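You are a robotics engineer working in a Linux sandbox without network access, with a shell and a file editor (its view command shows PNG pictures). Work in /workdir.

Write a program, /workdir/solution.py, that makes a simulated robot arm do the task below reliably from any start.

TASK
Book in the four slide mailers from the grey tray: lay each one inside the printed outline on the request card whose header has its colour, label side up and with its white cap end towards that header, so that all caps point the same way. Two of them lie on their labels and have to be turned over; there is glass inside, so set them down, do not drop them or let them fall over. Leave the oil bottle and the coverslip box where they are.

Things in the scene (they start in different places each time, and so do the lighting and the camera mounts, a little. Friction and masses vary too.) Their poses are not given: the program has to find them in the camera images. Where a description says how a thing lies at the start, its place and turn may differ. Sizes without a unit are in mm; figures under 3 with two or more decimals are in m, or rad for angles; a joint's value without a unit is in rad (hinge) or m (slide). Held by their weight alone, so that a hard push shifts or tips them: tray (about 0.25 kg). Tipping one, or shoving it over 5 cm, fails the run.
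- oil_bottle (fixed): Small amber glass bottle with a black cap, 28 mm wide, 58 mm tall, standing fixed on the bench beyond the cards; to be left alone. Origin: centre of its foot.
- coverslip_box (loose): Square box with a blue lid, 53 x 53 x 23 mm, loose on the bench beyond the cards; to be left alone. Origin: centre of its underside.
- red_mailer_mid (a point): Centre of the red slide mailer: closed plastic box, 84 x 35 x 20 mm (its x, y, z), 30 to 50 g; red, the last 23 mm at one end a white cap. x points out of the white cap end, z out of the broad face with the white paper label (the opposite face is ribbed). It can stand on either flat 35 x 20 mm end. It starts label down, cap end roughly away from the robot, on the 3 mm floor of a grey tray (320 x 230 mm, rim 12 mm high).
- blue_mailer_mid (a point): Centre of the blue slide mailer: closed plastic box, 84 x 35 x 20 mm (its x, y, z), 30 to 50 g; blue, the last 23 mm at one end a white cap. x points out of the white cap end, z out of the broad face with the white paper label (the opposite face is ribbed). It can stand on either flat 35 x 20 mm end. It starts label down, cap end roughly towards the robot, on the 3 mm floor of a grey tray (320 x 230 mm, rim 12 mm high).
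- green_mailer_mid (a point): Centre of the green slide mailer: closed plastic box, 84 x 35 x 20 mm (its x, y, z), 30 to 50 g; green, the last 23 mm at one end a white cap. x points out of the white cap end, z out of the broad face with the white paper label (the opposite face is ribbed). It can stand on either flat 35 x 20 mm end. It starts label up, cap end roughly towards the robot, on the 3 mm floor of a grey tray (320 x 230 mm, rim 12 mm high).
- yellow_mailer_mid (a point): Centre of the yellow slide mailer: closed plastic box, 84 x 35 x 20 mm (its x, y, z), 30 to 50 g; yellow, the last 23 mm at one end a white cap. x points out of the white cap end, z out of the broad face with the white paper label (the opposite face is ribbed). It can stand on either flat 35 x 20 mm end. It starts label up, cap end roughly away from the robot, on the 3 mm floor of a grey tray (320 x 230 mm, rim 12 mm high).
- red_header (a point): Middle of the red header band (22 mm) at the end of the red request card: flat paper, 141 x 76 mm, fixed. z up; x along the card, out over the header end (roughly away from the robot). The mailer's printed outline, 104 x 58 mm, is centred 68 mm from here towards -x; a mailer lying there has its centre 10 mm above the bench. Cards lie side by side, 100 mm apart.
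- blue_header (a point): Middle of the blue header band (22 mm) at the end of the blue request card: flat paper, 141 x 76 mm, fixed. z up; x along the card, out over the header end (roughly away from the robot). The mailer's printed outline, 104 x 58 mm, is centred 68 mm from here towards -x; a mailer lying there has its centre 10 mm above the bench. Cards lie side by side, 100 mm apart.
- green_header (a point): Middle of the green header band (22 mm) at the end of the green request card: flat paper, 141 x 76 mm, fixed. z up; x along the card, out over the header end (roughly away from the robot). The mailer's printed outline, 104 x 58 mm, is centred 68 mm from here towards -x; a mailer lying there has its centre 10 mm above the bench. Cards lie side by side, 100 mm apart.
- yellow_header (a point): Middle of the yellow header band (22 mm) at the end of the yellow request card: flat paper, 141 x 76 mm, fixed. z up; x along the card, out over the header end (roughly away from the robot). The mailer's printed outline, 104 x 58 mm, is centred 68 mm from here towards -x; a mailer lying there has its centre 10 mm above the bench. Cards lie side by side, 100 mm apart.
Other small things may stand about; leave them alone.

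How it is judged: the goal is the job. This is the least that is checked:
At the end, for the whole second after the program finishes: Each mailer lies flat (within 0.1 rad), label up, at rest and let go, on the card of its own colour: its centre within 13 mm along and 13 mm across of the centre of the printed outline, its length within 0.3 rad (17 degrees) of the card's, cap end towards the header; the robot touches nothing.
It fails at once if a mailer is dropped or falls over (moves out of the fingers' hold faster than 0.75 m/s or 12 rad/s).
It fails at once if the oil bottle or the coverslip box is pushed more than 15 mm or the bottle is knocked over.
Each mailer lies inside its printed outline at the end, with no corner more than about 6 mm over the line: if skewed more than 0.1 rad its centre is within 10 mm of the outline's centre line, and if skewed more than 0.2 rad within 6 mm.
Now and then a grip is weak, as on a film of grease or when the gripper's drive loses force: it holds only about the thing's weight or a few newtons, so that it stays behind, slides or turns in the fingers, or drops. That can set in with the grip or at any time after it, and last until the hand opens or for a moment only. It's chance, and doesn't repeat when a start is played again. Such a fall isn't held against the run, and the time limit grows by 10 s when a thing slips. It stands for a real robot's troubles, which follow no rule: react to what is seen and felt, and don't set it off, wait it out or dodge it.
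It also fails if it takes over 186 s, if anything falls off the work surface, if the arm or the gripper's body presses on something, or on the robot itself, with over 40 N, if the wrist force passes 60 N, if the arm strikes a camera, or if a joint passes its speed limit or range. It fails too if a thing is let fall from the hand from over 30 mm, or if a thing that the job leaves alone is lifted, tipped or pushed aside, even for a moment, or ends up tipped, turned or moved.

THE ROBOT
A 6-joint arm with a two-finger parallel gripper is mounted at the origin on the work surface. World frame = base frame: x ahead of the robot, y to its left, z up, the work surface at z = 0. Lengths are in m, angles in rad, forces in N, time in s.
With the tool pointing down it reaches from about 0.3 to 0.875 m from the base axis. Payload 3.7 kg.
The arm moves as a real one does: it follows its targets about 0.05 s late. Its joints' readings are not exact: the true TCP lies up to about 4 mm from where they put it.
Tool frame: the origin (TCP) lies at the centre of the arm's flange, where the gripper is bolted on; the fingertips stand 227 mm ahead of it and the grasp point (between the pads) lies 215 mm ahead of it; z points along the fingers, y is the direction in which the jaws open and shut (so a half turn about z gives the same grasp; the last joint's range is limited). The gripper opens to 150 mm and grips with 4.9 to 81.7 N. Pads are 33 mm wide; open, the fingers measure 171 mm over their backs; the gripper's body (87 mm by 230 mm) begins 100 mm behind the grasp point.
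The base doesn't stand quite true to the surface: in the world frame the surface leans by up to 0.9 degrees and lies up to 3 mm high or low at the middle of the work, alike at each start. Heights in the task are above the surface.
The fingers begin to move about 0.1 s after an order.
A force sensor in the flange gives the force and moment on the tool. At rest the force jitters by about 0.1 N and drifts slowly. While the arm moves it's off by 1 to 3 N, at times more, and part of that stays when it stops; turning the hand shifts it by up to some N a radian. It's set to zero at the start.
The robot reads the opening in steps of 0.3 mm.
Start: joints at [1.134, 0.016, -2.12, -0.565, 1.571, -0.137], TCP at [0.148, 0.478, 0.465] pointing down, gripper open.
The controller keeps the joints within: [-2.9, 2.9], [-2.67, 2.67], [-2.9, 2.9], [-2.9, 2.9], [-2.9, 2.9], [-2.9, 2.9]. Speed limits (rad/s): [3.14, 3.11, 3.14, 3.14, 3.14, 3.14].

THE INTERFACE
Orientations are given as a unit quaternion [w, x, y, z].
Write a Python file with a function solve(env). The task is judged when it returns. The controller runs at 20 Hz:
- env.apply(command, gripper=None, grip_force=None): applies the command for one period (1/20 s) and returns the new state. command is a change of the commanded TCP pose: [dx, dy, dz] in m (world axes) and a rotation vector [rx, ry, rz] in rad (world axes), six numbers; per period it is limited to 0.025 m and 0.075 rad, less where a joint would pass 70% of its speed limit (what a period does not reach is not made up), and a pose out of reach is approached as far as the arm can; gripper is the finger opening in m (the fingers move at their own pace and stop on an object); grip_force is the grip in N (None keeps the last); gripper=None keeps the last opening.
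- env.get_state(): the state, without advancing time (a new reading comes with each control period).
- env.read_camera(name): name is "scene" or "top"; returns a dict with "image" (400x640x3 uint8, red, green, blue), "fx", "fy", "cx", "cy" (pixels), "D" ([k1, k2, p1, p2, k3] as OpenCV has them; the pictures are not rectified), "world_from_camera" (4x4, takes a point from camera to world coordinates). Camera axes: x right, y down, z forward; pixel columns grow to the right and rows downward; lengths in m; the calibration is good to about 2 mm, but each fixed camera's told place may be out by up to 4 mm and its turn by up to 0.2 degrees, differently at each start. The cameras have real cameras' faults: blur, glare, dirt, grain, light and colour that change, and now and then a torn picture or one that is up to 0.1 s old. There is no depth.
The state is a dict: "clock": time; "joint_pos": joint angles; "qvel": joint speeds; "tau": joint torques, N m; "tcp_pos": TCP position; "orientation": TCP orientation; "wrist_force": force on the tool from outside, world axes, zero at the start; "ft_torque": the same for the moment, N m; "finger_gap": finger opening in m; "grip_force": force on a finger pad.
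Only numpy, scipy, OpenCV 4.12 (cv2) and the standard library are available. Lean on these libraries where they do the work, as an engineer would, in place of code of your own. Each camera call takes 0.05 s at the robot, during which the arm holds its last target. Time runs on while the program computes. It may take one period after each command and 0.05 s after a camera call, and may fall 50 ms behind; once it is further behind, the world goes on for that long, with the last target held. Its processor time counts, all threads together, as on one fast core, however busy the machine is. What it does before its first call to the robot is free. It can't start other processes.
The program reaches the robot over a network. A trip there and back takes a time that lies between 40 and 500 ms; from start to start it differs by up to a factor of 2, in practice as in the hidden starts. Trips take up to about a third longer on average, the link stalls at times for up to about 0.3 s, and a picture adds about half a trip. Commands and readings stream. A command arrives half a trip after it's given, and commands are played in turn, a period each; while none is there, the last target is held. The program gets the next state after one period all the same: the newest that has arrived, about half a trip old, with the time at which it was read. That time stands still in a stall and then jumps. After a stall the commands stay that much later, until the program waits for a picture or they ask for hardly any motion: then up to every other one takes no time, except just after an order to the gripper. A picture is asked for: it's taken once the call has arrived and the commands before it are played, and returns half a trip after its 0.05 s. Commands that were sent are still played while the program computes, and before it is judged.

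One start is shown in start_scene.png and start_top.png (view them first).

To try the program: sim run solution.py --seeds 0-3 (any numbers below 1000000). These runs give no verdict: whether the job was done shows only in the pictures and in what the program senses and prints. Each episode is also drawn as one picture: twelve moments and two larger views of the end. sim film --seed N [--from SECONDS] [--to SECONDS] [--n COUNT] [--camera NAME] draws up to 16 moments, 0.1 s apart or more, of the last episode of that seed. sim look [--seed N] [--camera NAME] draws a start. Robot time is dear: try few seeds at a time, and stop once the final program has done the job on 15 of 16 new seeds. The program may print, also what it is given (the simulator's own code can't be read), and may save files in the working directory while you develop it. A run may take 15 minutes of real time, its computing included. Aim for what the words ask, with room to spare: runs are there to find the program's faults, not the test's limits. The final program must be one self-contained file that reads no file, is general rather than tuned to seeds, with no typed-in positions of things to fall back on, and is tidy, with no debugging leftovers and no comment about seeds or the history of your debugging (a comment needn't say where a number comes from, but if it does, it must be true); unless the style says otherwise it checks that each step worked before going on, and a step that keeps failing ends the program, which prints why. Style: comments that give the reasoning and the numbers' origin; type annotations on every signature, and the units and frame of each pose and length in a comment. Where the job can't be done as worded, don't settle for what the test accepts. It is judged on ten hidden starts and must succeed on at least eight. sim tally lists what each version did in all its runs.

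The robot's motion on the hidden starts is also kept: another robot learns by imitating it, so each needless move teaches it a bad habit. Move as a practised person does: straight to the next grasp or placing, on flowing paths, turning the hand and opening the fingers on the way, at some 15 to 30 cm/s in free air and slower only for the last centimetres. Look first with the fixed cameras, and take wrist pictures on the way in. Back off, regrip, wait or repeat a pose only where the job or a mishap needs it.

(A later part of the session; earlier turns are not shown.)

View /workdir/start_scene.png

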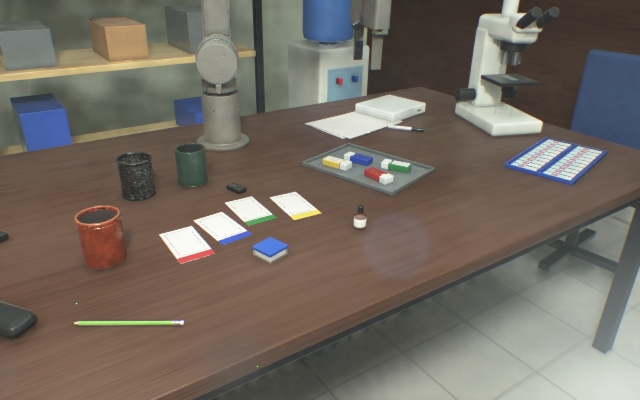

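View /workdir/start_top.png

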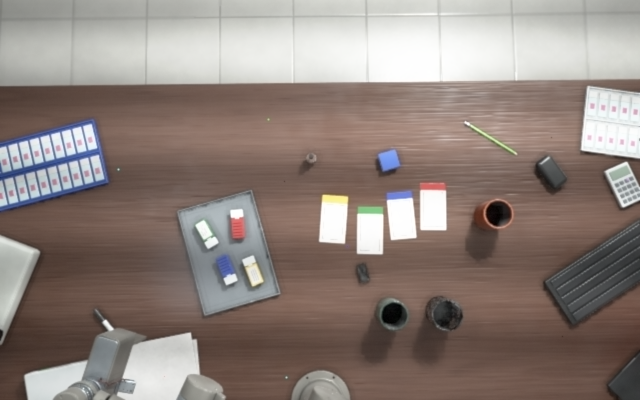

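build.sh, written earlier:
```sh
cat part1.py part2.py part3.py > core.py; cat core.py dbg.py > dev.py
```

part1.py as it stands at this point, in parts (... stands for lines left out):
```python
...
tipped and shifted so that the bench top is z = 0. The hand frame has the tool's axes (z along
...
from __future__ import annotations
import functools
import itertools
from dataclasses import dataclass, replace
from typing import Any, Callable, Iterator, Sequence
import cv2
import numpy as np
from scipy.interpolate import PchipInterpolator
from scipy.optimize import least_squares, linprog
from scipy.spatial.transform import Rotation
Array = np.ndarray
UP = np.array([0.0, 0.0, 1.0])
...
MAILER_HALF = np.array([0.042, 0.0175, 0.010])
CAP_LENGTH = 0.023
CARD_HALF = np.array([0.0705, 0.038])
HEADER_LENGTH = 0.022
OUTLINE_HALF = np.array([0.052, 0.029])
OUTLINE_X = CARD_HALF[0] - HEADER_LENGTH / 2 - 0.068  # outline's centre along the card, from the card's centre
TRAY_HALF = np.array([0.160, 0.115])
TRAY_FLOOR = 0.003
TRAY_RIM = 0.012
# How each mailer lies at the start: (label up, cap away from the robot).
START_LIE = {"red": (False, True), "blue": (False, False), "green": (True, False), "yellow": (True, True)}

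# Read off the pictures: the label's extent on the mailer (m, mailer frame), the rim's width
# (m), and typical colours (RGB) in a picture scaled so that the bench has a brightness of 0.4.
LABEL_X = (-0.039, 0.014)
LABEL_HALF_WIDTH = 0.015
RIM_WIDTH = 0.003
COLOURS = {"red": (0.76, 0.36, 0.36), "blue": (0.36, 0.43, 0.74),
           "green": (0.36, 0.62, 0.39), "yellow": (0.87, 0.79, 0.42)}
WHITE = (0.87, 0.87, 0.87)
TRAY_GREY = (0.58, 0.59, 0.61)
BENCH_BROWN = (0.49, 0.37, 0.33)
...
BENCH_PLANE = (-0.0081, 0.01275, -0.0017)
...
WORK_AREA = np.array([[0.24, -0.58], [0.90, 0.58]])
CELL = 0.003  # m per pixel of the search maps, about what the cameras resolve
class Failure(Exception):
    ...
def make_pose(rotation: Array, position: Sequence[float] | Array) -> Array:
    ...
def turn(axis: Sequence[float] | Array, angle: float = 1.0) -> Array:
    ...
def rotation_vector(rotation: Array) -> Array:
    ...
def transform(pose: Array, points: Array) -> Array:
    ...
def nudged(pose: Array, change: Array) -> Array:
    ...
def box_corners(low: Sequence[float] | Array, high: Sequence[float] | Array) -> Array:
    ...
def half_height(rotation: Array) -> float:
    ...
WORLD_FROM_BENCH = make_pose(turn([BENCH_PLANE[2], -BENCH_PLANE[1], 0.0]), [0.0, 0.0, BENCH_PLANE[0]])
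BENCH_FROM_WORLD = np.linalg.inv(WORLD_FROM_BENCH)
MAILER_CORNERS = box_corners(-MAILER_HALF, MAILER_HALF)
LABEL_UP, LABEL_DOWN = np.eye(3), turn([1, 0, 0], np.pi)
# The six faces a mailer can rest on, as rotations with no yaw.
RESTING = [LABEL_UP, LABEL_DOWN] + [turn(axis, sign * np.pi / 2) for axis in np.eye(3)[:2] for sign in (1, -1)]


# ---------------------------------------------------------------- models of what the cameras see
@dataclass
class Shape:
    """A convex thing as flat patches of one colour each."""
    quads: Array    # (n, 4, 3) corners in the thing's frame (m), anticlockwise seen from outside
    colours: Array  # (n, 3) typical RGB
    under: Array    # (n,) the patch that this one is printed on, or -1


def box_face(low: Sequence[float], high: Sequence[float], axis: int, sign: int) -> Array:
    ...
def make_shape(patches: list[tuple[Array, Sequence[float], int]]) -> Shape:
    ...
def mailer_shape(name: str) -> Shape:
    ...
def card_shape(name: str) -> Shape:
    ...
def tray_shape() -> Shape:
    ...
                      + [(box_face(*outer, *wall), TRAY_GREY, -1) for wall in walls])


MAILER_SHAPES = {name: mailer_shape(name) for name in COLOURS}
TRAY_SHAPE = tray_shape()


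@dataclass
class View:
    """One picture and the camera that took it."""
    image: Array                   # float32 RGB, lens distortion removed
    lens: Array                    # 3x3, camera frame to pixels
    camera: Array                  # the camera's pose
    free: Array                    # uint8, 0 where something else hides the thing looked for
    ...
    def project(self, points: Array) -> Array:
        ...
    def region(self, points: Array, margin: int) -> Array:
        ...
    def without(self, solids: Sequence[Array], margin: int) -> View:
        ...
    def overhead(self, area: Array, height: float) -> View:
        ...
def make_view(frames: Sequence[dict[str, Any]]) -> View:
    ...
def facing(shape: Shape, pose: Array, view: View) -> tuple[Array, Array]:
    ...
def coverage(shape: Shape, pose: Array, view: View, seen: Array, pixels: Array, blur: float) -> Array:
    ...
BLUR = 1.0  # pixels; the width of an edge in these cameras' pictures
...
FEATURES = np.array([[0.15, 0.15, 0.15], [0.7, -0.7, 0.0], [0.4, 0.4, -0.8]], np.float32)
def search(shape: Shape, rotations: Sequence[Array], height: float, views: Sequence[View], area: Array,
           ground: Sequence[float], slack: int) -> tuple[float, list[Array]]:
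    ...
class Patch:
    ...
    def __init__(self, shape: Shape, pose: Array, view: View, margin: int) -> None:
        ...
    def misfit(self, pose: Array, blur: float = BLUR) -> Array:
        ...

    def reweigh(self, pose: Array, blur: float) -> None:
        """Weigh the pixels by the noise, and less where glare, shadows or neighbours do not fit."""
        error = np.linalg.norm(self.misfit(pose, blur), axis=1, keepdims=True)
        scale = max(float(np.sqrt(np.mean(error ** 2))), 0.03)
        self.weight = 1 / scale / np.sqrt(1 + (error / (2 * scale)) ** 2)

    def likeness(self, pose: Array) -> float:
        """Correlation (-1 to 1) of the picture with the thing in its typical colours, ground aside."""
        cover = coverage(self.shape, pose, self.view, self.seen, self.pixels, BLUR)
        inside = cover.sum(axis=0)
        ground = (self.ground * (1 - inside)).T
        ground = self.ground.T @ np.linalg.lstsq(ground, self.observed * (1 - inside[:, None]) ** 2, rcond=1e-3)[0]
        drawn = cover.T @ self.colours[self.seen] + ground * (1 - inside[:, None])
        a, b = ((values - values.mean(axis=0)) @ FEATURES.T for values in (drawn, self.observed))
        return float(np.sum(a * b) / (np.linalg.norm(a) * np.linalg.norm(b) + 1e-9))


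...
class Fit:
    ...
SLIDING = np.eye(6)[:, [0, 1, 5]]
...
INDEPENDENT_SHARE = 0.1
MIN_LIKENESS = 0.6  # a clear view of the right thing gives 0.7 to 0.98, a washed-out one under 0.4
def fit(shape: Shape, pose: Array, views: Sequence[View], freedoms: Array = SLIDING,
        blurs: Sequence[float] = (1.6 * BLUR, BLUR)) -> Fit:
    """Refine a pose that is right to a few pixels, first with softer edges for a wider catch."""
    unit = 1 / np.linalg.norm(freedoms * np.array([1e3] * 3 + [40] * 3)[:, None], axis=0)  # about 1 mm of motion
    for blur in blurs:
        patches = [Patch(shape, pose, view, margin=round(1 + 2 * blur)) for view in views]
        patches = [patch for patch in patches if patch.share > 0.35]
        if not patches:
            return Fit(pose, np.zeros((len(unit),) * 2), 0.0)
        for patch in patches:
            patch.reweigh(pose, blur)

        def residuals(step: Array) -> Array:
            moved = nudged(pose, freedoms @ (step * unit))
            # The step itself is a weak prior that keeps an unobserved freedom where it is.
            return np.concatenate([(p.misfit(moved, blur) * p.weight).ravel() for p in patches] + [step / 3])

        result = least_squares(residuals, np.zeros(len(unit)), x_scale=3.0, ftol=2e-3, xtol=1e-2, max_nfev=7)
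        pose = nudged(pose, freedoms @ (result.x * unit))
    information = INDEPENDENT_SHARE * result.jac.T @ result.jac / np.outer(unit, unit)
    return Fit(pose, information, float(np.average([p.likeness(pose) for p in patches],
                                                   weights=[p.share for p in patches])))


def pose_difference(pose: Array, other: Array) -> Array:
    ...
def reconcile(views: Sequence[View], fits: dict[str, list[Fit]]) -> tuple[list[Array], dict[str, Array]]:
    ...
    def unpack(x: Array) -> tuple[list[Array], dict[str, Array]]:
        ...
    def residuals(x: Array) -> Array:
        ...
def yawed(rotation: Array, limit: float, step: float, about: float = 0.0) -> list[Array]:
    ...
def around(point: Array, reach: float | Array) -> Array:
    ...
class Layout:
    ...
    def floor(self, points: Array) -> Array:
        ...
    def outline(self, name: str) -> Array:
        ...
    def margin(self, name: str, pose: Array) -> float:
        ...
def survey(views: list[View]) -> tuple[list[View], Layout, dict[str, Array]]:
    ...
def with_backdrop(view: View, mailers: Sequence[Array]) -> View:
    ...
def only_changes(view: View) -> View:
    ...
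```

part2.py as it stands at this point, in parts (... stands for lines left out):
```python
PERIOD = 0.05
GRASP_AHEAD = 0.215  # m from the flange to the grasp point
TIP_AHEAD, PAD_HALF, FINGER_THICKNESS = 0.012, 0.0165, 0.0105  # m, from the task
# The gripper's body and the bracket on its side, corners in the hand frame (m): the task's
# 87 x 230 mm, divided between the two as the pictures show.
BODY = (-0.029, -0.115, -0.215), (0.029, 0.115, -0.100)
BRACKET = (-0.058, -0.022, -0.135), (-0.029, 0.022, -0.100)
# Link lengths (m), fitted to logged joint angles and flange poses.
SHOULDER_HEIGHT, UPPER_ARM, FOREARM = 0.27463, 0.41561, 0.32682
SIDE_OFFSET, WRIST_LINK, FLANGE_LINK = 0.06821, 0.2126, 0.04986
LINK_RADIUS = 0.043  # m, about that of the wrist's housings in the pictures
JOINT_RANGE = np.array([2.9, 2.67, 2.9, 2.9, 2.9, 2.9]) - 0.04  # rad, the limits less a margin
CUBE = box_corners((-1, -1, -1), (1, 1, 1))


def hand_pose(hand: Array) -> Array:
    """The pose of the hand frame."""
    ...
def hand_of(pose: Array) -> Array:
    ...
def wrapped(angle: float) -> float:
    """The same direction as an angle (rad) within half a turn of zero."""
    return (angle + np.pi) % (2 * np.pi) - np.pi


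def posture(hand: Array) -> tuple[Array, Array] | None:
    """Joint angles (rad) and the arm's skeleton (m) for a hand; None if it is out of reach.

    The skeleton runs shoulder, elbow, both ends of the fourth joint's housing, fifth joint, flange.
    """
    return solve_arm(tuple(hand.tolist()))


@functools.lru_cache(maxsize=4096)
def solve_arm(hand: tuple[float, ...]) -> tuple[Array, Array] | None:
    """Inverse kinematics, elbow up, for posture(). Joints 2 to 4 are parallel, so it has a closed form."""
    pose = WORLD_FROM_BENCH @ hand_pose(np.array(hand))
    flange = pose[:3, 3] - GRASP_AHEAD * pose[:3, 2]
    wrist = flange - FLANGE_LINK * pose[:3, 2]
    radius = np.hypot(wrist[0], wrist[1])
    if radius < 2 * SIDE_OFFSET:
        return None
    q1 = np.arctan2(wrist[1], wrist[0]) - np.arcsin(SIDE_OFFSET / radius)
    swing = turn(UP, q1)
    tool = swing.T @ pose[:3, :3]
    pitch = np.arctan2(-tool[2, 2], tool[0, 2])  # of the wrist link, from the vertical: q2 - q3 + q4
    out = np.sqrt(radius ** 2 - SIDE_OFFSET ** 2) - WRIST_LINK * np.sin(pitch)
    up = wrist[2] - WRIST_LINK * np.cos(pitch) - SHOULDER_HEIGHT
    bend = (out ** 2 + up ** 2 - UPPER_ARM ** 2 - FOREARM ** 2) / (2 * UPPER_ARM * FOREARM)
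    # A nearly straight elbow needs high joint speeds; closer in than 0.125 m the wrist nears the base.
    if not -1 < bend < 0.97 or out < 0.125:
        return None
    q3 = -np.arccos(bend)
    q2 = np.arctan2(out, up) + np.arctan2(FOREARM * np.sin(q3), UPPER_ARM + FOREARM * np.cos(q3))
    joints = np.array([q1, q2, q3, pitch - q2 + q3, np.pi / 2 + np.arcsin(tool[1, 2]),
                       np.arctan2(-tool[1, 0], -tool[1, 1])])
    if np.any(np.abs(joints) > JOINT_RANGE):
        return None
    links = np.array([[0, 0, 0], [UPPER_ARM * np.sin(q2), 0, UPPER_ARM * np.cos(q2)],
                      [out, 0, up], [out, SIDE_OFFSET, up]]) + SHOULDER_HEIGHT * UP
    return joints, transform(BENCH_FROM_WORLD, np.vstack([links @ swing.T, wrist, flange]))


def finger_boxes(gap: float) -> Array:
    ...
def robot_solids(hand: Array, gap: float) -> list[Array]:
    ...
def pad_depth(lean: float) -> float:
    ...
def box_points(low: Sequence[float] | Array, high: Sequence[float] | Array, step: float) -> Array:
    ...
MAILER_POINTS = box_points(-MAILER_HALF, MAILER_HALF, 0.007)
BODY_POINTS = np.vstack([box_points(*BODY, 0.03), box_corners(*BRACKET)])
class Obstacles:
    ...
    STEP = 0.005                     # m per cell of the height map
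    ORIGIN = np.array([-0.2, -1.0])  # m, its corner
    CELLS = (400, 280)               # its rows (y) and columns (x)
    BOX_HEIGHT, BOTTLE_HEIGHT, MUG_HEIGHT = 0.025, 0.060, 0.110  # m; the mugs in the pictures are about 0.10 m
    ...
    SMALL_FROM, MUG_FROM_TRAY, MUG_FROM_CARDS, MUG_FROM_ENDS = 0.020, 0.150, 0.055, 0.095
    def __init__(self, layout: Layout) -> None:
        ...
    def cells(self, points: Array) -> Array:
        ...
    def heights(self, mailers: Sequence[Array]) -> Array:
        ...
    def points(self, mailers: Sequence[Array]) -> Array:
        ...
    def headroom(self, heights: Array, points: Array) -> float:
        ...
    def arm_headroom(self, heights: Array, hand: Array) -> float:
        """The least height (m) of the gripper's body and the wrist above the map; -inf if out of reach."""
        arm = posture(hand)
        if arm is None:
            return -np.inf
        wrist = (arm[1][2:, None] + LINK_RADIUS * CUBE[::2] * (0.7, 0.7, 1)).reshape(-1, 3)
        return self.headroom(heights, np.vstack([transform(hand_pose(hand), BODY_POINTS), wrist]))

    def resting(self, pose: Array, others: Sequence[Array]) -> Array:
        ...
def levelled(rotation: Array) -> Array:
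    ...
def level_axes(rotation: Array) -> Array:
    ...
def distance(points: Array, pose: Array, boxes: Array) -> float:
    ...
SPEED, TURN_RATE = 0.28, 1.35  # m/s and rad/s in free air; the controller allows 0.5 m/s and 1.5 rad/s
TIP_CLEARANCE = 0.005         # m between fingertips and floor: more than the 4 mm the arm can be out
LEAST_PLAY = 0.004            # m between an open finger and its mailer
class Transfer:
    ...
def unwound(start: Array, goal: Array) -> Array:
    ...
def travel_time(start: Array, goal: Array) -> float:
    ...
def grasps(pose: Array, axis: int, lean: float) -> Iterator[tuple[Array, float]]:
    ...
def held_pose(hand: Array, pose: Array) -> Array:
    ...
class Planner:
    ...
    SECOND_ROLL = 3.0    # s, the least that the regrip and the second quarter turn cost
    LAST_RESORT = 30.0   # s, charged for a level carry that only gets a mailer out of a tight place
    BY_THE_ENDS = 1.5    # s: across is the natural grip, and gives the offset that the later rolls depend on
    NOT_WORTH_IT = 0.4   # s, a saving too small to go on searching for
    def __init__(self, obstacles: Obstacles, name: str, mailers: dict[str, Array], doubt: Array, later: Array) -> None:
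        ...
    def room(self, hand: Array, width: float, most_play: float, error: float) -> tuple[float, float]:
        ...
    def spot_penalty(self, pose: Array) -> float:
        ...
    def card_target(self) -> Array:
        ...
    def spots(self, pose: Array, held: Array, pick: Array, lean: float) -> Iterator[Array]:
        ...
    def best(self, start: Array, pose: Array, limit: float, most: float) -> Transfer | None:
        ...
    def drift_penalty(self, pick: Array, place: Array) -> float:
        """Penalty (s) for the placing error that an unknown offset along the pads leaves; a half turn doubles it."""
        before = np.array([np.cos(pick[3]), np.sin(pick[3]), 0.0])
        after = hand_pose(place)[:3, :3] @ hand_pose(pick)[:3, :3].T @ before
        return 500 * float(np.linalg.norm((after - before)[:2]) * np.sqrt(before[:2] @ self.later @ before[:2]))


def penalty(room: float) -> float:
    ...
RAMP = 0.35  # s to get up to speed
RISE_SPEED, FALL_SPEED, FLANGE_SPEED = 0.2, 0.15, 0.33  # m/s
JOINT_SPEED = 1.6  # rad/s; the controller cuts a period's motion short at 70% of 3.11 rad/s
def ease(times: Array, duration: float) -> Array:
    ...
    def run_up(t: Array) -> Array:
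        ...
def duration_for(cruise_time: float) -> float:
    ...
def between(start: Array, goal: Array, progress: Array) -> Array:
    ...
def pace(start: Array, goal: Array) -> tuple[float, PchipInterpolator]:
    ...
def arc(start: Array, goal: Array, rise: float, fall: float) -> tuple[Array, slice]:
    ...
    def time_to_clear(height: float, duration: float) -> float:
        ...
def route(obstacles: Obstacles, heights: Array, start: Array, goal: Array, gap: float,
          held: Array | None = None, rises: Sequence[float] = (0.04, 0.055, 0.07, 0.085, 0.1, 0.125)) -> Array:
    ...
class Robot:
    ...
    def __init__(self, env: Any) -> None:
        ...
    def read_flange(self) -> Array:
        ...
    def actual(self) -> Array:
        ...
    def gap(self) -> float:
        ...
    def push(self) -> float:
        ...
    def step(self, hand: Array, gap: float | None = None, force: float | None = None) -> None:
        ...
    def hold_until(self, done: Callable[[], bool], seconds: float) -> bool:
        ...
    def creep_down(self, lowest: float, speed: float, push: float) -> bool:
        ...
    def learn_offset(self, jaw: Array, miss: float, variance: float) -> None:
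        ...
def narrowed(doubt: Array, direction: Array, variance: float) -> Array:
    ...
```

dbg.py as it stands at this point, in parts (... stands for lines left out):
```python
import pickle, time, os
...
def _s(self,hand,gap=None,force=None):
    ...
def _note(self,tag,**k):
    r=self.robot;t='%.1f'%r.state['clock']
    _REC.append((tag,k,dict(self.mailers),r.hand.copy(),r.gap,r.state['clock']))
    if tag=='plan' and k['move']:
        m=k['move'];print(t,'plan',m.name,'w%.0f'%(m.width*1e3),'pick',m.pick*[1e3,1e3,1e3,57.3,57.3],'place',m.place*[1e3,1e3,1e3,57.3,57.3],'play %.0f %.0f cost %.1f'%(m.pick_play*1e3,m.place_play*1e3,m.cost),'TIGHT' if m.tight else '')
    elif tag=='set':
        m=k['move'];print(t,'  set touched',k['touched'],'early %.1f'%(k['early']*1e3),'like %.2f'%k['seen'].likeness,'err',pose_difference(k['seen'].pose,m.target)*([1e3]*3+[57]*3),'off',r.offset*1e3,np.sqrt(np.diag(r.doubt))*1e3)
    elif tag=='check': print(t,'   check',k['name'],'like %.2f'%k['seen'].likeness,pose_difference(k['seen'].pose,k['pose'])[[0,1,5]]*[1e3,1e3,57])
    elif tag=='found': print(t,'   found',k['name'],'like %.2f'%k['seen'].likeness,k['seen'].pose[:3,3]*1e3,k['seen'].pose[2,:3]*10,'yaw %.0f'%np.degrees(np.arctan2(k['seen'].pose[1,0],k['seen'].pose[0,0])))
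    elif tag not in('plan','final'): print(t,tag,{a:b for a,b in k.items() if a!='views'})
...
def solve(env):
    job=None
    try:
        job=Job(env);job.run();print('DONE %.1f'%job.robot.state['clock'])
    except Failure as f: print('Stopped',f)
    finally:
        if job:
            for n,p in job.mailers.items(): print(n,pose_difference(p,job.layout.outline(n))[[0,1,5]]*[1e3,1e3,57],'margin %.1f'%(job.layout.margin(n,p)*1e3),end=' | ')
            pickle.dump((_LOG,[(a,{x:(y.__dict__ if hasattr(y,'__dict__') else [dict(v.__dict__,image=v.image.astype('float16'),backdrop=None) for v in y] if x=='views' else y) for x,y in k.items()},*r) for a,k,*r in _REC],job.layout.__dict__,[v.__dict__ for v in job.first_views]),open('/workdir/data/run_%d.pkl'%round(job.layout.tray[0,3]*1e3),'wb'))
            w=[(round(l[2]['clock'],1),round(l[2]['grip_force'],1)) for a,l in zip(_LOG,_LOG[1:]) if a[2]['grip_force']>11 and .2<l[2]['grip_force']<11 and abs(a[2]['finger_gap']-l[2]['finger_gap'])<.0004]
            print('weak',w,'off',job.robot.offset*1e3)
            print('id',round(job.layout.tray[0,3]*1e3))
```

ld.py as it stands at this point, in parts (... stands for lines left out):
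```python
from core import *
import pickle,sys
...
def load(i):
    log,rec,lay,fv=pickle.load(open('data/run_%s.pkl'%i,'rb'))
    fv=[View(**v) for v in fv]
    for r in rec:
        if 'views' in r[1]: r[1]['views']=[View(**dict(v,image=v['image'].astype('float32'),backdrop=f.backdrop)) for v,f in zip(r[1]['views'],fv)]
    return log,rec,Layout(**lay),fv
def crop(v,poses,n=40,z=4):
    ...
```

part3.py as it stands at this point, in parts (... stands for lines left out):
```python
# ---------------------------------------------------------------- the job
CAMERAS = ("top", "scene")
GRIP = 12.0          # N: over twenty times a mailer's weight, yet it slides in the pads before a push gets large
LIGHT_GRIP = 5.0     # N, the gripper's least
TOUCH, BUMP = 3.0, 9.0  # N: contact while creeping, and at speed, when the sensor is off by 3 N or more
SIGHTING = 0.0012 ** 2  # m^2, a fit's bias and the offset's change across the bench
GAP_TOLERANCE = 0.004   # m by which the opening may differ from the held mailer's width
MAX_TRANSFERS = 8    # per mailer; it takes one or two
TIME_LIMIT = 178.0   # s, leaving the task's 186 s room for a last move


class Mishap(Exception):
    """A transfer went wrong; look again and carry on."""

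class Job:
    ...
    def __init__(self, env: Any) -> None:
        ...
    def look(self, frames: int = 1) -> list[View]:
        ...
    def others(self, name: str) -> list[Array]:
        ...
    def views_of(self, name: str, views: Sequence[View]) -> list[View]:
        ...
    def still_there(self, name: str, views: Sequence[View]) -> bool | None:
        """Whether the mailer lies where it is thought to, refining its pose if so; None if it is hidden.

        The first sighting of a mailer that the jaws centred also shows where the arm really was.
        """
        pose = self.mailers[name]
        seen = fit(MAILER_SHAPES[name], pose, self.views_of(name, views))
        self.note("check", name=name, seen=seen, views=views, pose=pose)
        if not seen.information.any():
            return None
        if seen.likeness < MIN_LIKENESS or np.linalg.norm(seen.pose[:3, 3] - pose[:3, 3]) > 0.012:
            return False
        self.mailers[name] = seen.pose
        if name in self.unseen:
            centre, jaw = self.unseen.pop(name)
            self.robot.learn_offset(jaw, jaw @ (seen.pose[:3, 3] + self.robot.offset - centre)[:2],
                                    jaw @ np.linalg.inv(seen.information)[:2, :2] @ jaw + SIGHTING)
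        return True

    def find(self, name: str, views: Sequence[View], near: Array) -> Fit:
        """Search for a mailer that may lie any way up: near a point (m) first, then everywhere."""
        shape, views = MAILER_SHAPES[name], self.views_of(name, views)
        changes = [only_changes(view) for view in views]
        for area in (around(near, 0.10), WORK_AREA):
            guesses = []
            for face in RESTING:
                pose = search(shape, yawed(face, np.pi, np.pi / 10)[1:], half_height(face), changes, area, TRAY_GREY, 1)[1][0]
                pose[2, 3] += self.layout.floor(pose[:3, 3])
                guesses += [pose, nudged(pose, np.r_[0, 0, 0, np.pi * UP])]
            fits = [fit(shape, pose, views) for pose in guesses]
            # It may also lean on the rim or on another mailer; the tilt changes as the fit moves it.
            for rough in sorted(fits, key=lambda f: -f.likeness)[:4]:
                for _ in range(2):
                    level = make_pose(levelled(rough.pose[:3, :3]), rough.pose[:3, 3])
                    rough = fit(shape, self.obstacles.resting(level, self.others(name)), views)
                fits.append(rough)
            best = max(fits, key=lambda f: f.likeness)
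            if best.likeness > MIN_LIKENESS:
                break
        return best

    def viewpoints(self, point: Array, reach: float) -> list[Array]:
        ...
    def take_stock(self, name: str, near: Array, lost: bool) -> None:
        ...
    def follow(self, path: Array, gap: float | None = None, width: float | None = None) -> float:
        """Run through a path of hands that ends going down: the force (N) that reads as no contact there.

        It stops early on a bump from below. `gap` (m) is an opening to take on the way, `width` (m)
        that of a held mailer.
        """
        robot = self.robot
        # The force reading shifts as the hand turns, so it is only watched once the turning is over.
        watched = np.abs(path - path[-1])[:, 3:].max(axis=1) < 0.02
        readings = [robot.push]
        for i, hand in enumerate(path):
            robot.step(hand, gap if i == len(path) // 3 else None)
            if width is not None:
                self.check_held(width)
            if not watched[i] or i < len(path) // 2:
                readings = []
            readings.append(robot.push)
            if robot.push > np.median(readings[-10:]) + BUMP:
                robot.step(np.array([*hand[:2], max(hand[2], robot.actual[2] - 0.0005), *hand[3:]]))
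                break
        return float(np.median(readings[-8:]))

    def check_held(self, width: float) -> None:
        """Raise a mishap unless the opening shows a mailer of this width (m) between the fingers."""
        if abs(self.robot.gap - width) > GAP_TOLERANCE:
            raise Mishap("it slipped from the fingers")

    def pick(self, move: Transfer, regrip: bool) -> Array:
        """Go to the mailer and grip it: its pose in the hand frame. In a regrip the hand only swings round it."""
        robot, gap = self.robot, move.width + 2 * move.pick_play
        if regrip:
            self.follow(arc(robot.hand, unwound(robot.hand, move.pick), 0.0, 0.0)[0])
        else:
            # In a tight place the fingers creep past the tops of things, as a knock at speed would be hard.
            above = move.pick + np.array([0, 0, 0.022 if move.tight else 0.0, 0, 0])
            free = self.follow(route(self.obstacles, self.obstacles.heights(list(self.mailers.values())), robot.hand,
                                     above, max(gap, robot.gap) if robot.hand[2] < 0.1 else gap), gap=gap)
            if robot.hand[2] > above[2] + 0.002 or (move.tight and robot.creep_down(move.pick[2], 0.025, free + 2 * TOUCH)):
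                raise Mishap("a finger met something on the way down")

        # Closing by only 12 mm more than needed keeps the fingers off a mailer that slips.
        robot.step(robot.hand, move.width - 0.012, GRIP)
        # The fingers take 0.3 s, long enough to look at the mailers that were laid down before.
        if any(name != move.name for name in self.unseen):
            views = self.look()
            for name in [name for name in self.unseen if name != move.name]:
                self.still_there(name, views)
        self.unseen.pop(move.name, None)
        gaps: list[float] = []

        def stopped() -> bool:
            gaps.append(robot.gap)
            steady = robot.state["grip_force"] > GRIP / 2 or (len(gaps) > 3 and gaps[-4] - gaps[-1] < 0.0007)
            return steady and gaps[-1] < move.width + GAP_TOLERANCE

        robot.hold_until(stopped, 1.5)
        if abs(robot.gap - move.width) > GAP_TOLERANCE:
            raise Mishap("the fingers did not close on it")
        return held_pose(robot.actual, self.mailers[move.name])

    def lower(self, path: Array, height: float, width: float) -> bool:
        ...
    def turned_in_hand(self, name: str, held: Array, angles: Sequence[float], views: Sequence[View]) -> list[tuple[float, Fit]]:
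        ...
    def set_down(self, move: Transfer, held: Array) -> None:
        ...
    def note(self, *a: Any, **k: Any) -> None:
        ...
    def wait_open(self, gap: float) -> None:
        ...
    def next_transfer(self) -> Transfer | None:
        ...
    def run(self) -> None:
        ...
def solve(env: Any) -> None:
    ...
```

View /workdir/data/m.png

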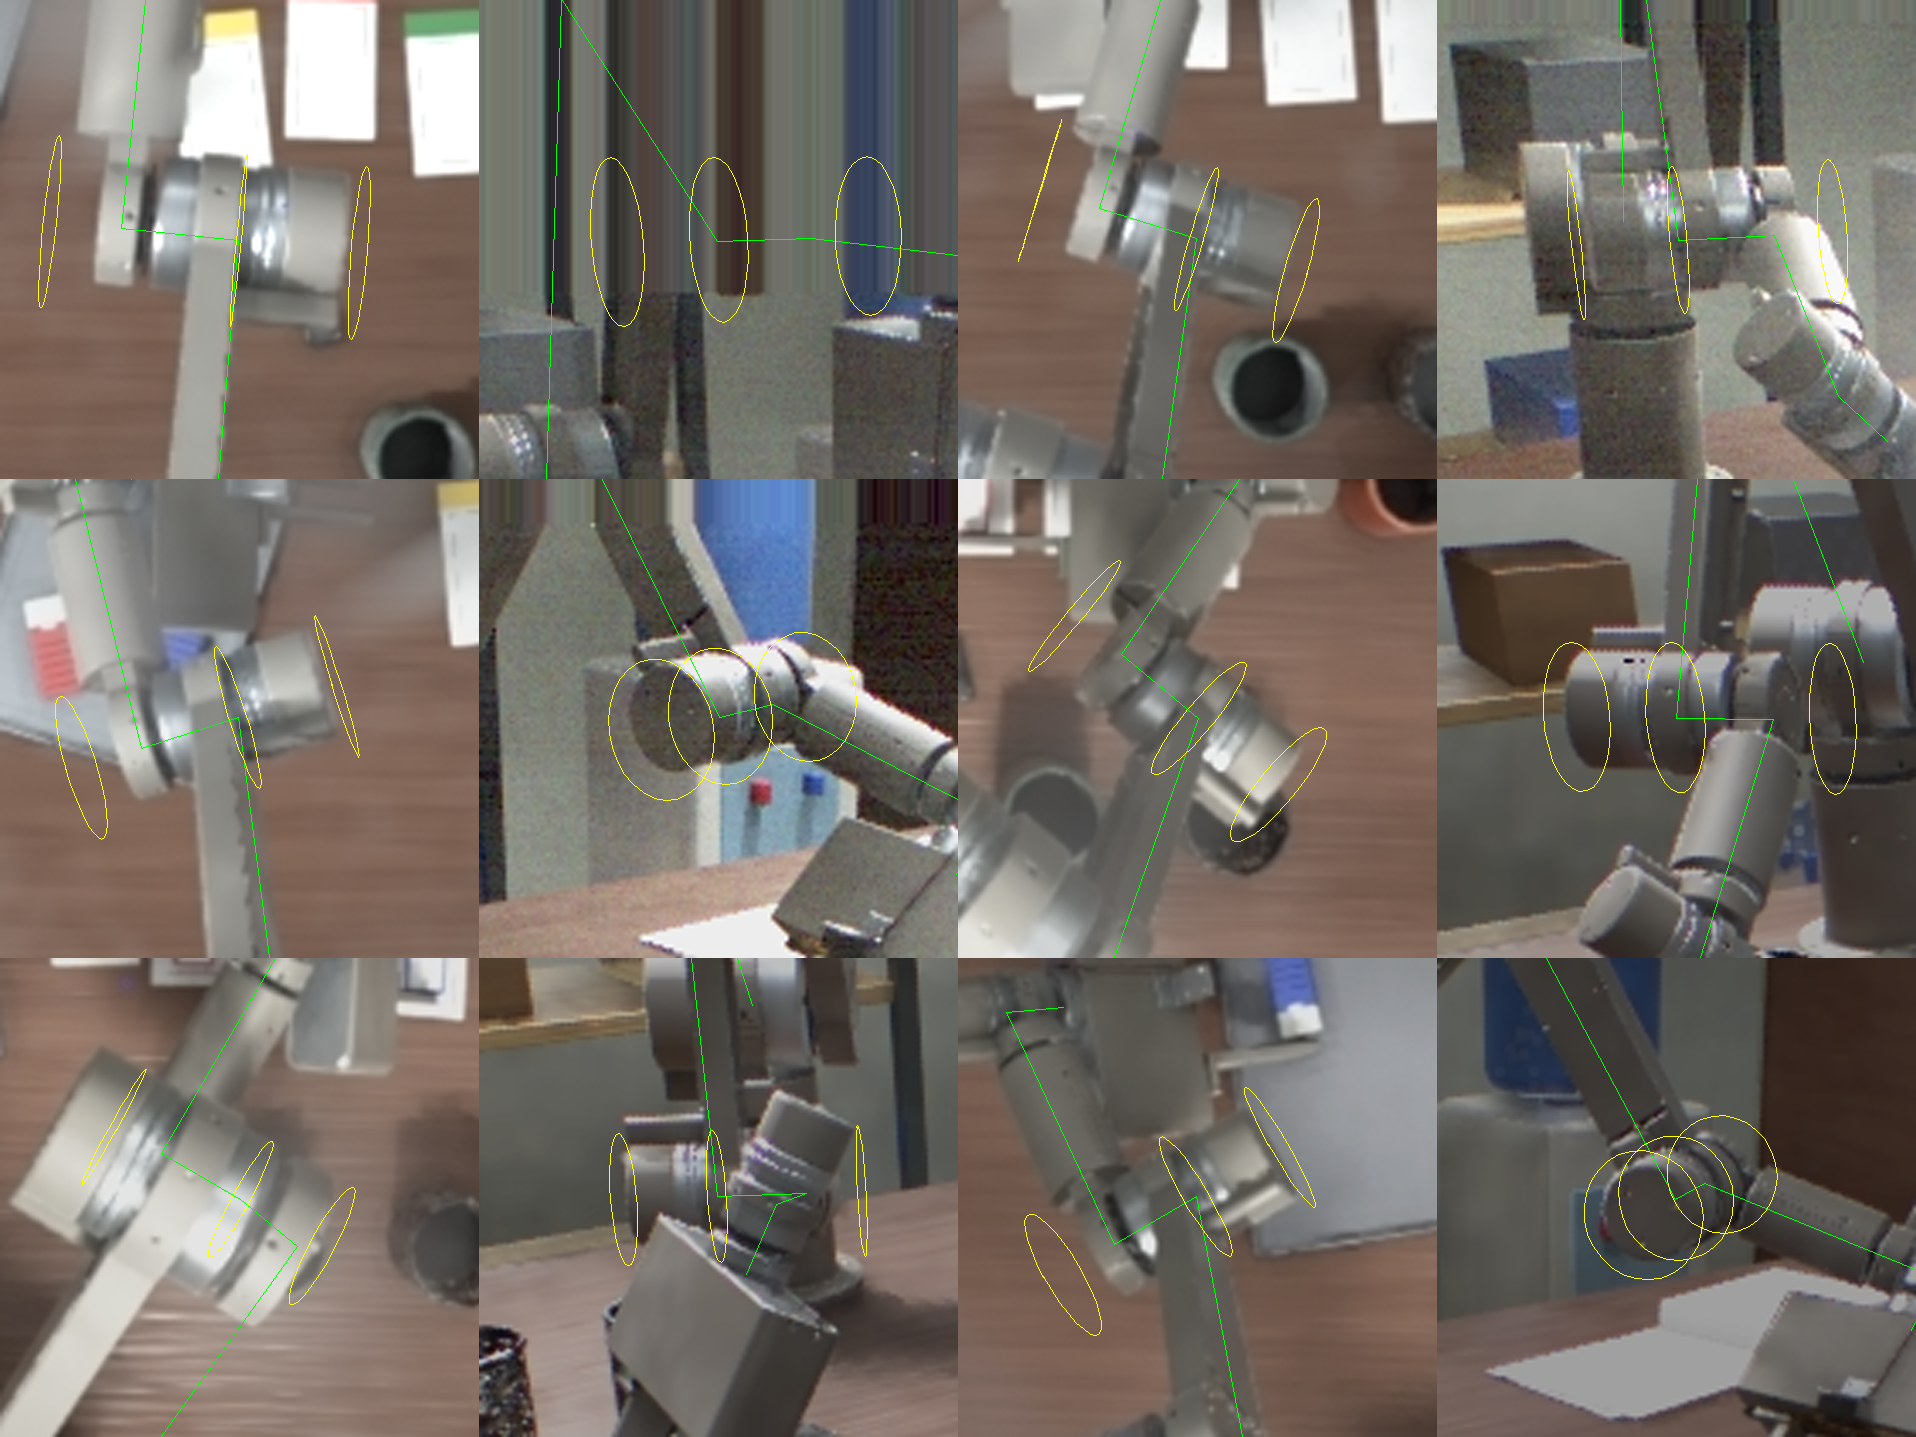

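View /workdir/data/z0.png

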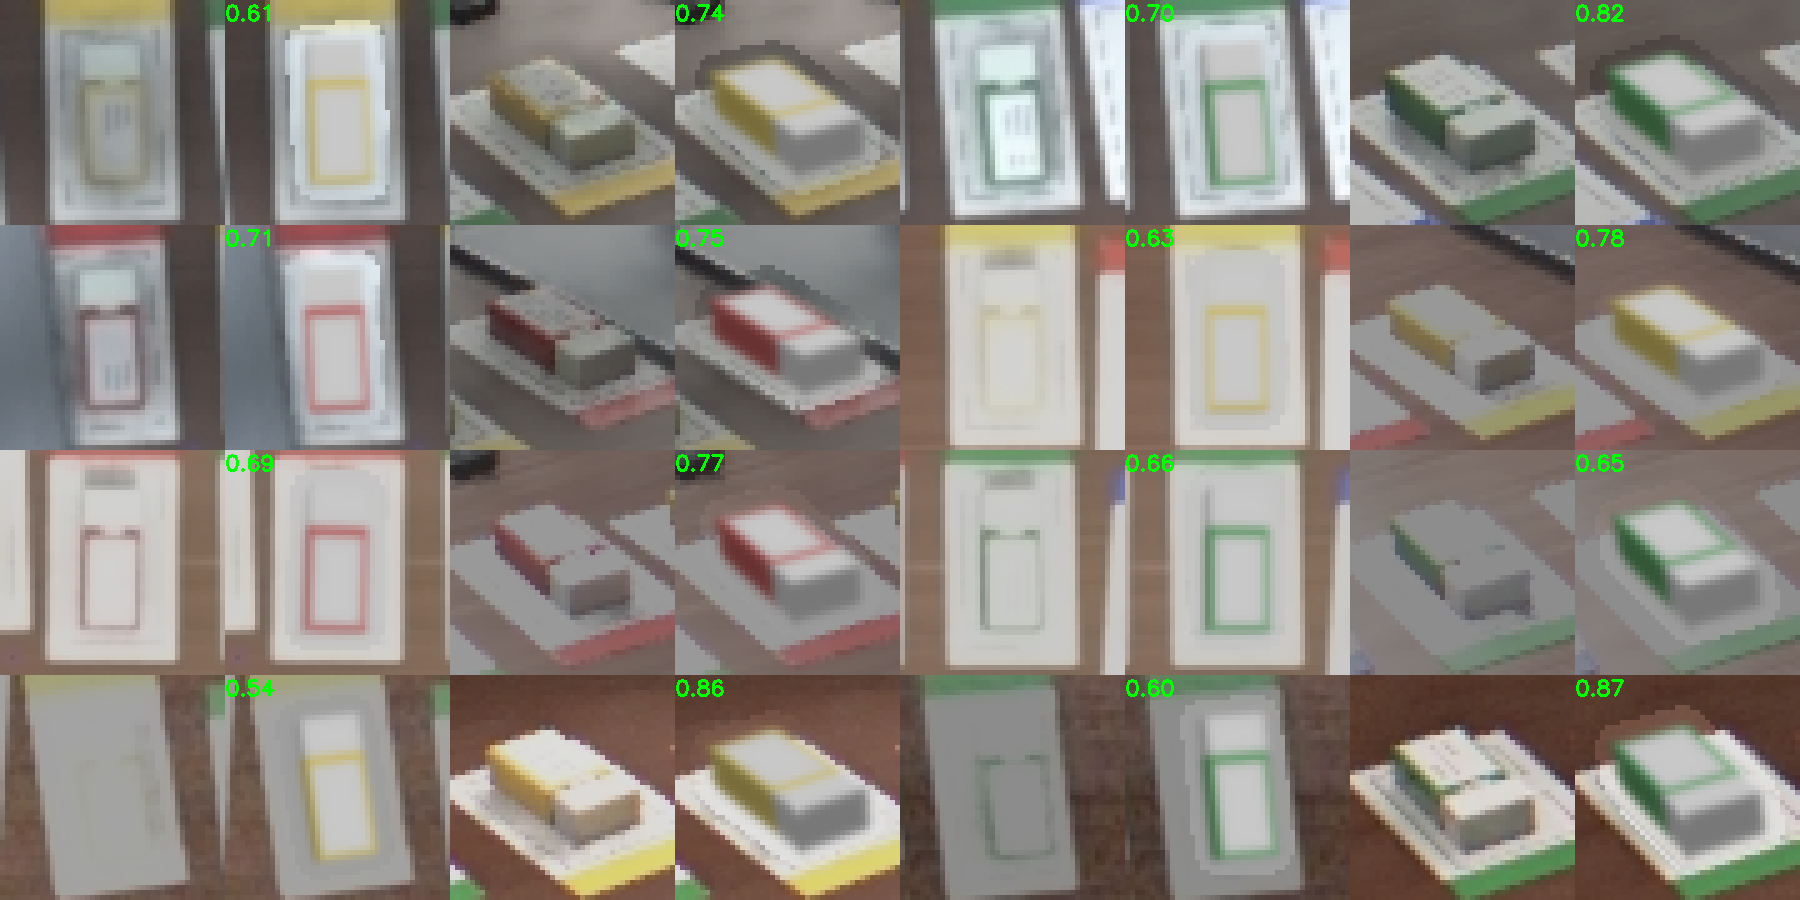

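```bash
cd /workdir; python3 - <<'E'
s=open('part1.py').read()
def rep(a,b):
    global s
    assert a in s,a
    s=s.replace(a,b)
a=s.index('    def likeness');b=s.index('@dataclass\nclass Fit')
s=s[:a]+'''    def likeness(self, pose: Array) -> tuple[float, float]:
        """Correlation (-1 to 1) of what is new in the picture with the thing in its typical colours, and its strength.

        What the backdrop shows as well, such as the coverslip box's blue lid, counts for nothing.
        """
        cover = coverage(self.shape, pose, self.view, self.seen, self.pixels, BLUR)
        inside = cover.sum(axis=0)[:, None]
        ring = (1 - inside) ** 4 + 1e-6
        ground = np.ones_like(self.observed) if self.view.backdrop is None else self.ground[3:].T + 0.01
        ground = ground * np.sum(ring * self.observed, axis=0) / np.sum(ring * ground, axis=0)
        thing = cover.T @ self.colours[self.seen]
        thing *= np.sum(inside ** 4 * self.observed) / (np.sum(inside ** 4 * thing) + 1e-9)  # the light on it
        a, b = ((new - new.mean(axis=0)) @ FEATURES.T for new in (thing - inside * ground, self.observed - ground))
        return float(np.sum(a * b) / (np.linalg.norm(a) * np.linalg.norm(b) + 1e-9)), float(np.sum(b * b))


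'''+s[b:]
rep('''    return Fit(pose, information, float(np.average([p.likeness(pose) for p in patches],
                                                   weights=[p.share for p in patches])))''','''    # A view that glare has washed out shows nothing new, and so has little say.
    likeness, strength = np.transpose([patch.likeness(pose) for patch in patches])
    return Fit(pose, information, float(np.average(likeness, weights=np.sqrt(strength) + 1e-9)))''')
rep("LABEL_X = (-0.039, 0.014)\nLABEL_HALF_WIDTH = 0.015","LABEL_X = (-0.040, 0.0155)\nLABEL_HALF_WIDTH = 0.0157")
open('part1.py','w').write(s)
s=open('part2.py').read()
rep('''LINK_RADIUS = 0.043  # m, about that of the wrist's housings in the pictures''','''# From the pictures (m): the radius of the wrist's housings, and how far along its axis the fourth
# joint's housing and the elbow's reach from the arm's plane.
LINK_RADIUS, HOUSING_SPAN, ELBOW_SPAN = 0.042, (-0.068, 0.088), (0.0, 0.11)''')
rep('''    links = np.array([[0, 0, 0], [UPPER_ARM * np.sin(q2), 0, UPPER_ARM * np.cos(q2)],
                      [out, 0, up], [out, SIDE_OFFSET, up]]) + SHOULDER_HEIGHT * UP
''','''    elbow = UPPER_ARM * np.array([np.sin(q2), 0, np.cos(q2)])
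    links = np.array([[0, SIDE_OFFSET, 0], *(elbow + (0, y, 0) for y in ELBOW_SPAN[::-1]),
                      *([out, y, up] for y in (0, *HOUSING_SPAN, SIDE_OFFSET))]) + SHOULDER_HEIGHT * UP
''')
rep("The skeleton runs shoulder, elbow, both ends of the fourth joint's housing, fifth joint, flange.","The skeleton runs shoulder, elbow (2 points), fourth joint's housing (4), fifth joint, flange.")
rep("arm[1][2:, None]","arm[1][3:, None]")
rep("return 500 * float","return 1000 * float")
open('part2.py','w').write(s)
s=open('dbg.py').read()
rep("[dict(v.__dict__,image=v.image.astype('float16'),backdrop=None) for v in y]","[dict(v.__dict__,image=cv2.imencode('.png',(v.image*160).clip(0,255).astype('uint8'))[1],free=cv2.imencode('.png',v.free)[1],backdrop=None) for v in y]")
open('dbg.py','w').write(s)
s=open('ld.py').read()
rep("image=v['image'].astype('float32')","image=v['image'].astype('float32') if v['image'].ndim==3 else cv2.imdecode(v['image'],-1).astype('float32')/160,free=v['free'] if v['image'].ndim==3 else cv2.imdecode(v['free'],-1)")
open('ld.py','w').write(s)
E
sh build.sh; cat > t3.py <<'E'
from ld import *
print(posture(np.array([.5376,-.3365,.0252,np.radians(-83.4),np.radians(45)]))[1]*1e3)
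np.set_printoptions(precision=2)
for i in sys.argv[1:]:
    log,rec,lay,fv=load(i)
    C=[r for r in rec if r[0]=='check']
    first=[r for r in rec if r[0]=='set'][0][1]['views']
    for r in C:
        n=r[1]['name'];sh=MAILER_SHAPES[n];p=r[1]['seen']['pose']
        V=[v.without([transform(q,MAILER_CORNERS) for o,q in r[2].items() if o!=n],1) for v in r[1]['views']]
        f=fit(sh,r[1]['pose'],V)
        alt=[]
        for R in [turn(UP,np.pi),LABEL_DOWN,RESTING[2],RESTING[3]]:
            q=p@make_pose(R,[0,0,0]);q[2,3]=half_height(q[:3,:3]);alt.append(fit(sh,q,V).likeness)
        empty=[fit(sh,lay.outline(o),V).likeness for o in COLOURS if lay.margin(o,r[2][o])<0]
        print(i,n,'%.2f'%f.likeness,np.array([fit(sh,p,[v]).likeness for v in V]),'alt',np.array(alt),'empty',np.array(empty),'top-scene',(fit(sh,p,V[:1]).pose-fit(sh,p,V[1:]).pose)[:2,3]*1e3)
E
export OMP_NUM_THREADS=1 OPENBLAS_NUM_THREADS=1; python3 t3.py 496 540 506; python3 tplan.py | tail -n +7 > data/plan.txt; tail -1 data/plan.txt; wc -l data/plan.txt; awk '/^data/{d=$0} /cost/{for(i=1;i<=NF;i++){if($i=="cost")c=$(i+1); if($i=="T"){a=$(i+1);b=$(i+2)}} if(c>11||a>3.8||b>4.2)print d,$0}' data/plan.txt
```

```text
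[[  30.9   62.   282.5]
 [ 399.9  -53.2  440.7]
 [ 355.9 -153.9  441.1]
 [ 314.5 -137.1  117.4]
 [ 287.3 -199.4  117.6]
 [ 349.8  -56.5  117.1]
 [ 341.8  -74.6  117.1]
 [ 516.1 -150.5  212.5]
 [ 520.1 -185.5  177.2]]
496 yellow 0.77 [0.63 0.83] alt [0.54 0.49 0.23 0.3 ] empty [0.15 0.09 0.12] top-scene [-1.62  1.48]
496 green 0.80 [0.66 0.9 ] alt [0.67 0.36 0.23 0.22] empty [0.2  0.12] top-scene [-2.46  1.31]
496 red 0.80 [0.58 0.91] alt [0.59 0.48 0.29 0.34] empty [0.1] top-scene [-1.65  0.34]
540 yellow 0.76 [0.6  0.85] alt [0.48 0.38 0.07 0.17] empty [-0.07  0.03 -0.06] top-scene [-2.77  0.16]
540 red 0.78 [0.69 0.84] alt [ 0.52  0.26 -0.    0.2 ] empty [-0.02  0.02] top-scene [-2.65  0.04]
540 green 0.74 [0.68 0.8 ] alt [0.53 0.3  0.12 0.06] empty [0.01] top-scene [-3.05 -0.02]
540 blue 0.76 [0.74 0.79] alt [0.5  0.24 0.03 0.02] empty [] top-scene [-2.51  0.96]
506 yellow 0.84 [0.51 0.86] alt [0.72 0.42 0.11 0.21] empty [ 0.02  0.01 -0.03] top-scene [-1.68  1.48]
506 green 0.82 [0.81 0.83] alt [0.66 0.41 0.17 0.07] empty [0.12 0.13] top-scene [-1.74  0.26]
506 blue 0.87 [0.53 0.9 ] alt [0.64 0.44 0.2  0.17] empty [0.01] top-scene [-1.9   0.68]
506 red 0.81 [0.39 0.86] alt [0.67 0.35 0.13 0.23] empty [] top-scene [-1.92  0.7 ]
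data/p_000.pkl
1 data/plan.txt
Traceback (most recent call last):
  File "/workdir/tplan.py", line 22, in <module>
    t=time.time();mv=j.next_transfer();t1=time.time()
                     ~~~~~~~~~~~~~~~^^
  File "/workdir/core.py", line 1336, in next_transfer
    for _, jaw in self.unseen.values():
                  ^^^^^^^^^^^
AttributeError: 'Job' object has no attribute 'unseen'
```

```bash
cd /workdir; python3 - <<'E'
s=open('part3.py').read()
def rep(a,b):
    global s
    assert a in s,a
    s=s.replace(a,b)
rep("pose[:3, 3]) > 0.012:","pose[:3, 3]) > 0.025:")
rep('''        for area in (around(near, 0.10), WORK_AREA):
            guesses = []''','''        fits: list[Fit] = []
        for area in (around(near, 0.12), WORK_AREA):
            guesses = []''')
rep("            fits = [fit(shape, pose, views) for pose in guesses]","            fits += [fit(shape, pose, views) for pose in guesses]")
rep('''            if width is not None:
                self.check_held(width)
''','''            if width is not None and abs(robot.gap - width) > GAP_TOLERANCE:
                for ahead in np.cumsum(np.linspace(0.85, 0.15, 6)):  # brake along the path
                    robot.step(np.array([np.interp(i + ahead, np.arange(len(path)), column) for column in path.T]))
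                raise Mishap("it slipped from the fingers")
''')
a=s.index('    def check_held');b=s.index('    def pick')
s=s[:a]+s[b:]
a=s.index('    def lower');b=s.index('    def note')
s=s[:a]+'''    def lower(self, path: Array, place: Array, width: float) -> float:
        """Follow a path with a mailer of this width (m), then creep until it touches, which is due at the hand `place`.

        Returns the force (N) that reads as no contact. At the lowest the fingertips meet the floor.
        """
        free = self.follow(path, width=width)
        self.robot.creep_down(place[2] - TIP_CLEARANCE - 0.002, 0.012, free + TOUCH)
        if abs(self.robot.gap - width) > GAP_TOLERANCE:
            raise Mishap("it slipped from the fingers")
        return free

    def turned(self, name: str, held: Array) -> Array | None:
        """Look at a held mailer that touches the floor: its pose if it has turned far between the pads, else None."""
        views = self.views_of(name, self.look())
        hand = hand_pose(self.robot.actual)
        pose, jaw = hand @ held, hand[:3, 1]
        pivot = (pose[:3, 3] + hand[:3, 3]) / 2  # about the middle of the pads' hold
        freedoms = np.vstack([np.column_stack([jaw, np.cross(UP, jaw)]), np.zeros((3, 2))])

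        def attempt(angle: float) -> Fit:
            swing = turn(jaw, angle)
            guess = make_pose(swing @ pose[:3, :3], pivot + swing @ (pose[:3, 3] - pivot))
            guess[2, 3] = self.layout.floor(guess[:3, 3]) + half_height(guess[:3, :3])
            return fit(MAILER_SHAPES[name], guess, views, freedoms, blurs=(1.2 * BLUR,))

        straight = attempt(0.0)
        self.note("turn", name=name, views=views, held=held, actual=self.robot.actual, likes=np.array([attempt(a).likeness * 10 for a in (0, .3, -.3, .6, -.6, .9, -.9, 1.3, -1.3)]), pose=straight.pose)
        if straight.likeness > 0.88:
            return None
        best = max(map(attempt, (0.5, -0.5, 1.0, -1.0, 1.5, -1.5)), key=lambda f: f.likeness)
        if best.likeness < max(straight.likeness + 0.08, MIN_LIKENESS):
            return None
        angle = float(rotation_vector(best.pose[:3, :3] @ pose[:3, :3].T) @ jaw)
        return max([best, attempt(angle + 0.2), attempt(angle - 0.2)], key=lambda f: f.likeness).pose

    def lay_level(self, move: Transfer, pose: Array) -> None:
        """Roll a held mailer that stands on an edge (at this pose) onto a face, so that it cannot topple when let go."""
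        robot, heights = self.robot, self.obstacles.heights(self.others(move.name))
        held, jaw = held_pose(robot.actual, pose), hand_pose(robot.hand)[:3, 1]
        nearest = levelled(pose[:3, :3])
        tilt = rotation_vector(pose[:3, :3] @ nearest.T) @ jaw
        for rotation in (nearest, turn(jaw, np.copysign(np.pi / 2, tilt)) @ nearest):
            floor = self.layout.floor(pose[:3, 3])
            place = hand_of(make_pose(rotation, [*pose[:2, 3], floor + half_height(rotation)]) @ np.linalg.inv(held))
            place[2] = max(place[2], floor + pad_depth(place[4]) + 0.002)
            if self.obstacles.arm_headroom(heights, place) > 0.005:
                above = unwound(robot.hand, place + np.array([0, 0, 0.005, 0, 0]))
                self.lower(arc(robot.hand, above, 0.015, 0.015)[0], place, move.width)
                return

    def set_down(self, move: Transfer, held: Array) -> None:
        """Carry the mailer to its target and lower it until it lies on the floor."""
        robot = self.robot
        place = hand_of(move.target @ np.linalg.inv(held))
        free = self.lower(route(self.obstacles, self.obstacles.heights(self.others(move.name)), robot.hand,
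                                place + np.array([0, 0, 0.002, 0, 0]), robot.gap, held), place, move.width)
        early = robot.actual[2] - place[2]
        self.note("set", move=move, early=early, push=robot.push - free, held=held, actual=robot.actual)
        # A flat mailer that has turned by 10 degrees touches 4 mm early. One on its side can have
        # turned by 30 degrees without that showing in the height, so it is always looked at.
        if move.further == Planner.SECOND_ROLL or abs(early) > EARLY:
            pose = self.turned(move.name, held)
            if pose is not None:
                self.lay_level(move, pose)
                raise Mishap("it turned in the fingers")
        if early > EARLY:  # in a light grip the floor pushes it flat, or back up between the pads
            robot.step(robot.hand, force=LIGHT_GRIP)
            robot.creep_down(place[2] - 0.001, 0.012, free + 20.0)
        pose = hand_pose(robot.actual) @ held
        self.mailers[move.name] = make_pose(levelled(pose[:3, :3]), [*pose[:2, 3], move.target[2, 3]])
        self.unseen[move.name] = pose[:3, 3] + robot.offset, hand_pose(robot.hand)[:2, 1]

'''+s[b:]
rep("MAX_TRANSFERS =","EARLY = 0.0035          # m by which a touch-down may be off before it is looked into\nMAX_TRANSFERS =")
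rep("        return held_pose(robot.actual, self.mailers[move.name])","        self.note('grip', actual=robot.actual, name=move.name)\n        return held_pose(robot.actual, self.mailers[move.name])")
open('part3.py','w').write(s)
s=open('dbg.py').read()
a=s.index("        m=k['move'];print(t,'  set");b=s.index("    elif tag=='check'")
s=s[:a]+"        print(t,'  set early %.1f push %.1f'%(k['early']*1e3,k['push']),'off',r.offset[:2]*1e3)\n    elif tag=='turn': print(t,'   turn',k['likes'],(k['pose']-hand_pose(k['actual'])@k['held'])[:2,3]*1e3)\n    elif tag=='grip': pass\n"+s[b:]
rep("r.state['clock']))","r.offset.copy(),r.state['clock']))")
open('dbg.py','w').write(s)
s=open('tplan.py').read()
rep("T=0;","T=0;j.unseen={};")
open('tplan.py','w').write(s)
E
sh build.sh;export OMP_NUM_THREADS=1 OPENBLAS_NUM_THREADS=1; rm data/lay.pkl; python3 tplan.py | tail -n +7 > data/plan.txt; tail -1 data/plan.txt; wc -l data/plan.txt; awk '/^data/{d=$0} /cost/{for(i=1;i<=NF;i++){if($i=="cost")c=$(i+1); if($i=="T"){a=$(i+1);b=$(i+2)}} if(c>11||a>3.8||b>4.2)print d,$0}' data/plan.txt; grep -c -e '-68\.\]' -e ' 68\.\]' data/plan.txt
```

```text
[174.  19.  70. 166.]
169 data/plan.txt
data/p_004.pkl   blue   w84 [598. 233.  28. 103. -45.] [552. 101.  28. 103.  45.]  cost 11.5 play 7  T 4.8 2.4 z 87 68 head 18 18 cpu 0.59 0.02 0.01
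data/p_012.pkl   red    w84 [ 535.  195.   28. -113.  -45.] [513. 270.  28. -64.  45.]  cost 19.1 play 7 TIGHT T 2.2 2.4 z 87 68 head 4 18 cpu 0.44 0.01 0.01
data/p_016.pkl   green  w84 [572. 102.  20.  84.   0.] [520. -56.  17. -94.   0.]  cost 11.5 play 8  T 2.2 3.3 z 87 57 head 97 57 cpu 0.45 0.01 0.01
data/p_016.pkl   blue   w84 [583. 206.  28. -75.  45.] [595.  89.  28. -75. -45.]  cost 12.8 play 8  T 3.0 2.4 z 80 68 head 18 18 cpu 0.49 0.01 0.01
data/p_019.pkl   red    w84 [642. 141.  28.  61. -45.] [606.  80.  28.  61.  45.]  cost 18.8 play 7  T 3.3 2.3 z 65 68 head 18 18 cpu 0.25 0.01 0.01
data/p_019.pkl   red    w84 [620. 107.  28.  61. -45.] [557. -64.  25.  90.  45.] R cost 14.2 play 7  T 1.6 2.6 z 28 65 head 39 15 cpu 0.01 0.00 0.01
data/p_023.pkl   red    w84 [455. 177.  28. -70.  60.] [ 528. -360.   24.  -97.  -30.]  cost 6.5 play 7  T 4.2 3.5 z 68 79 head 16 11 cpu 0.01 0.01 0.01
0
```

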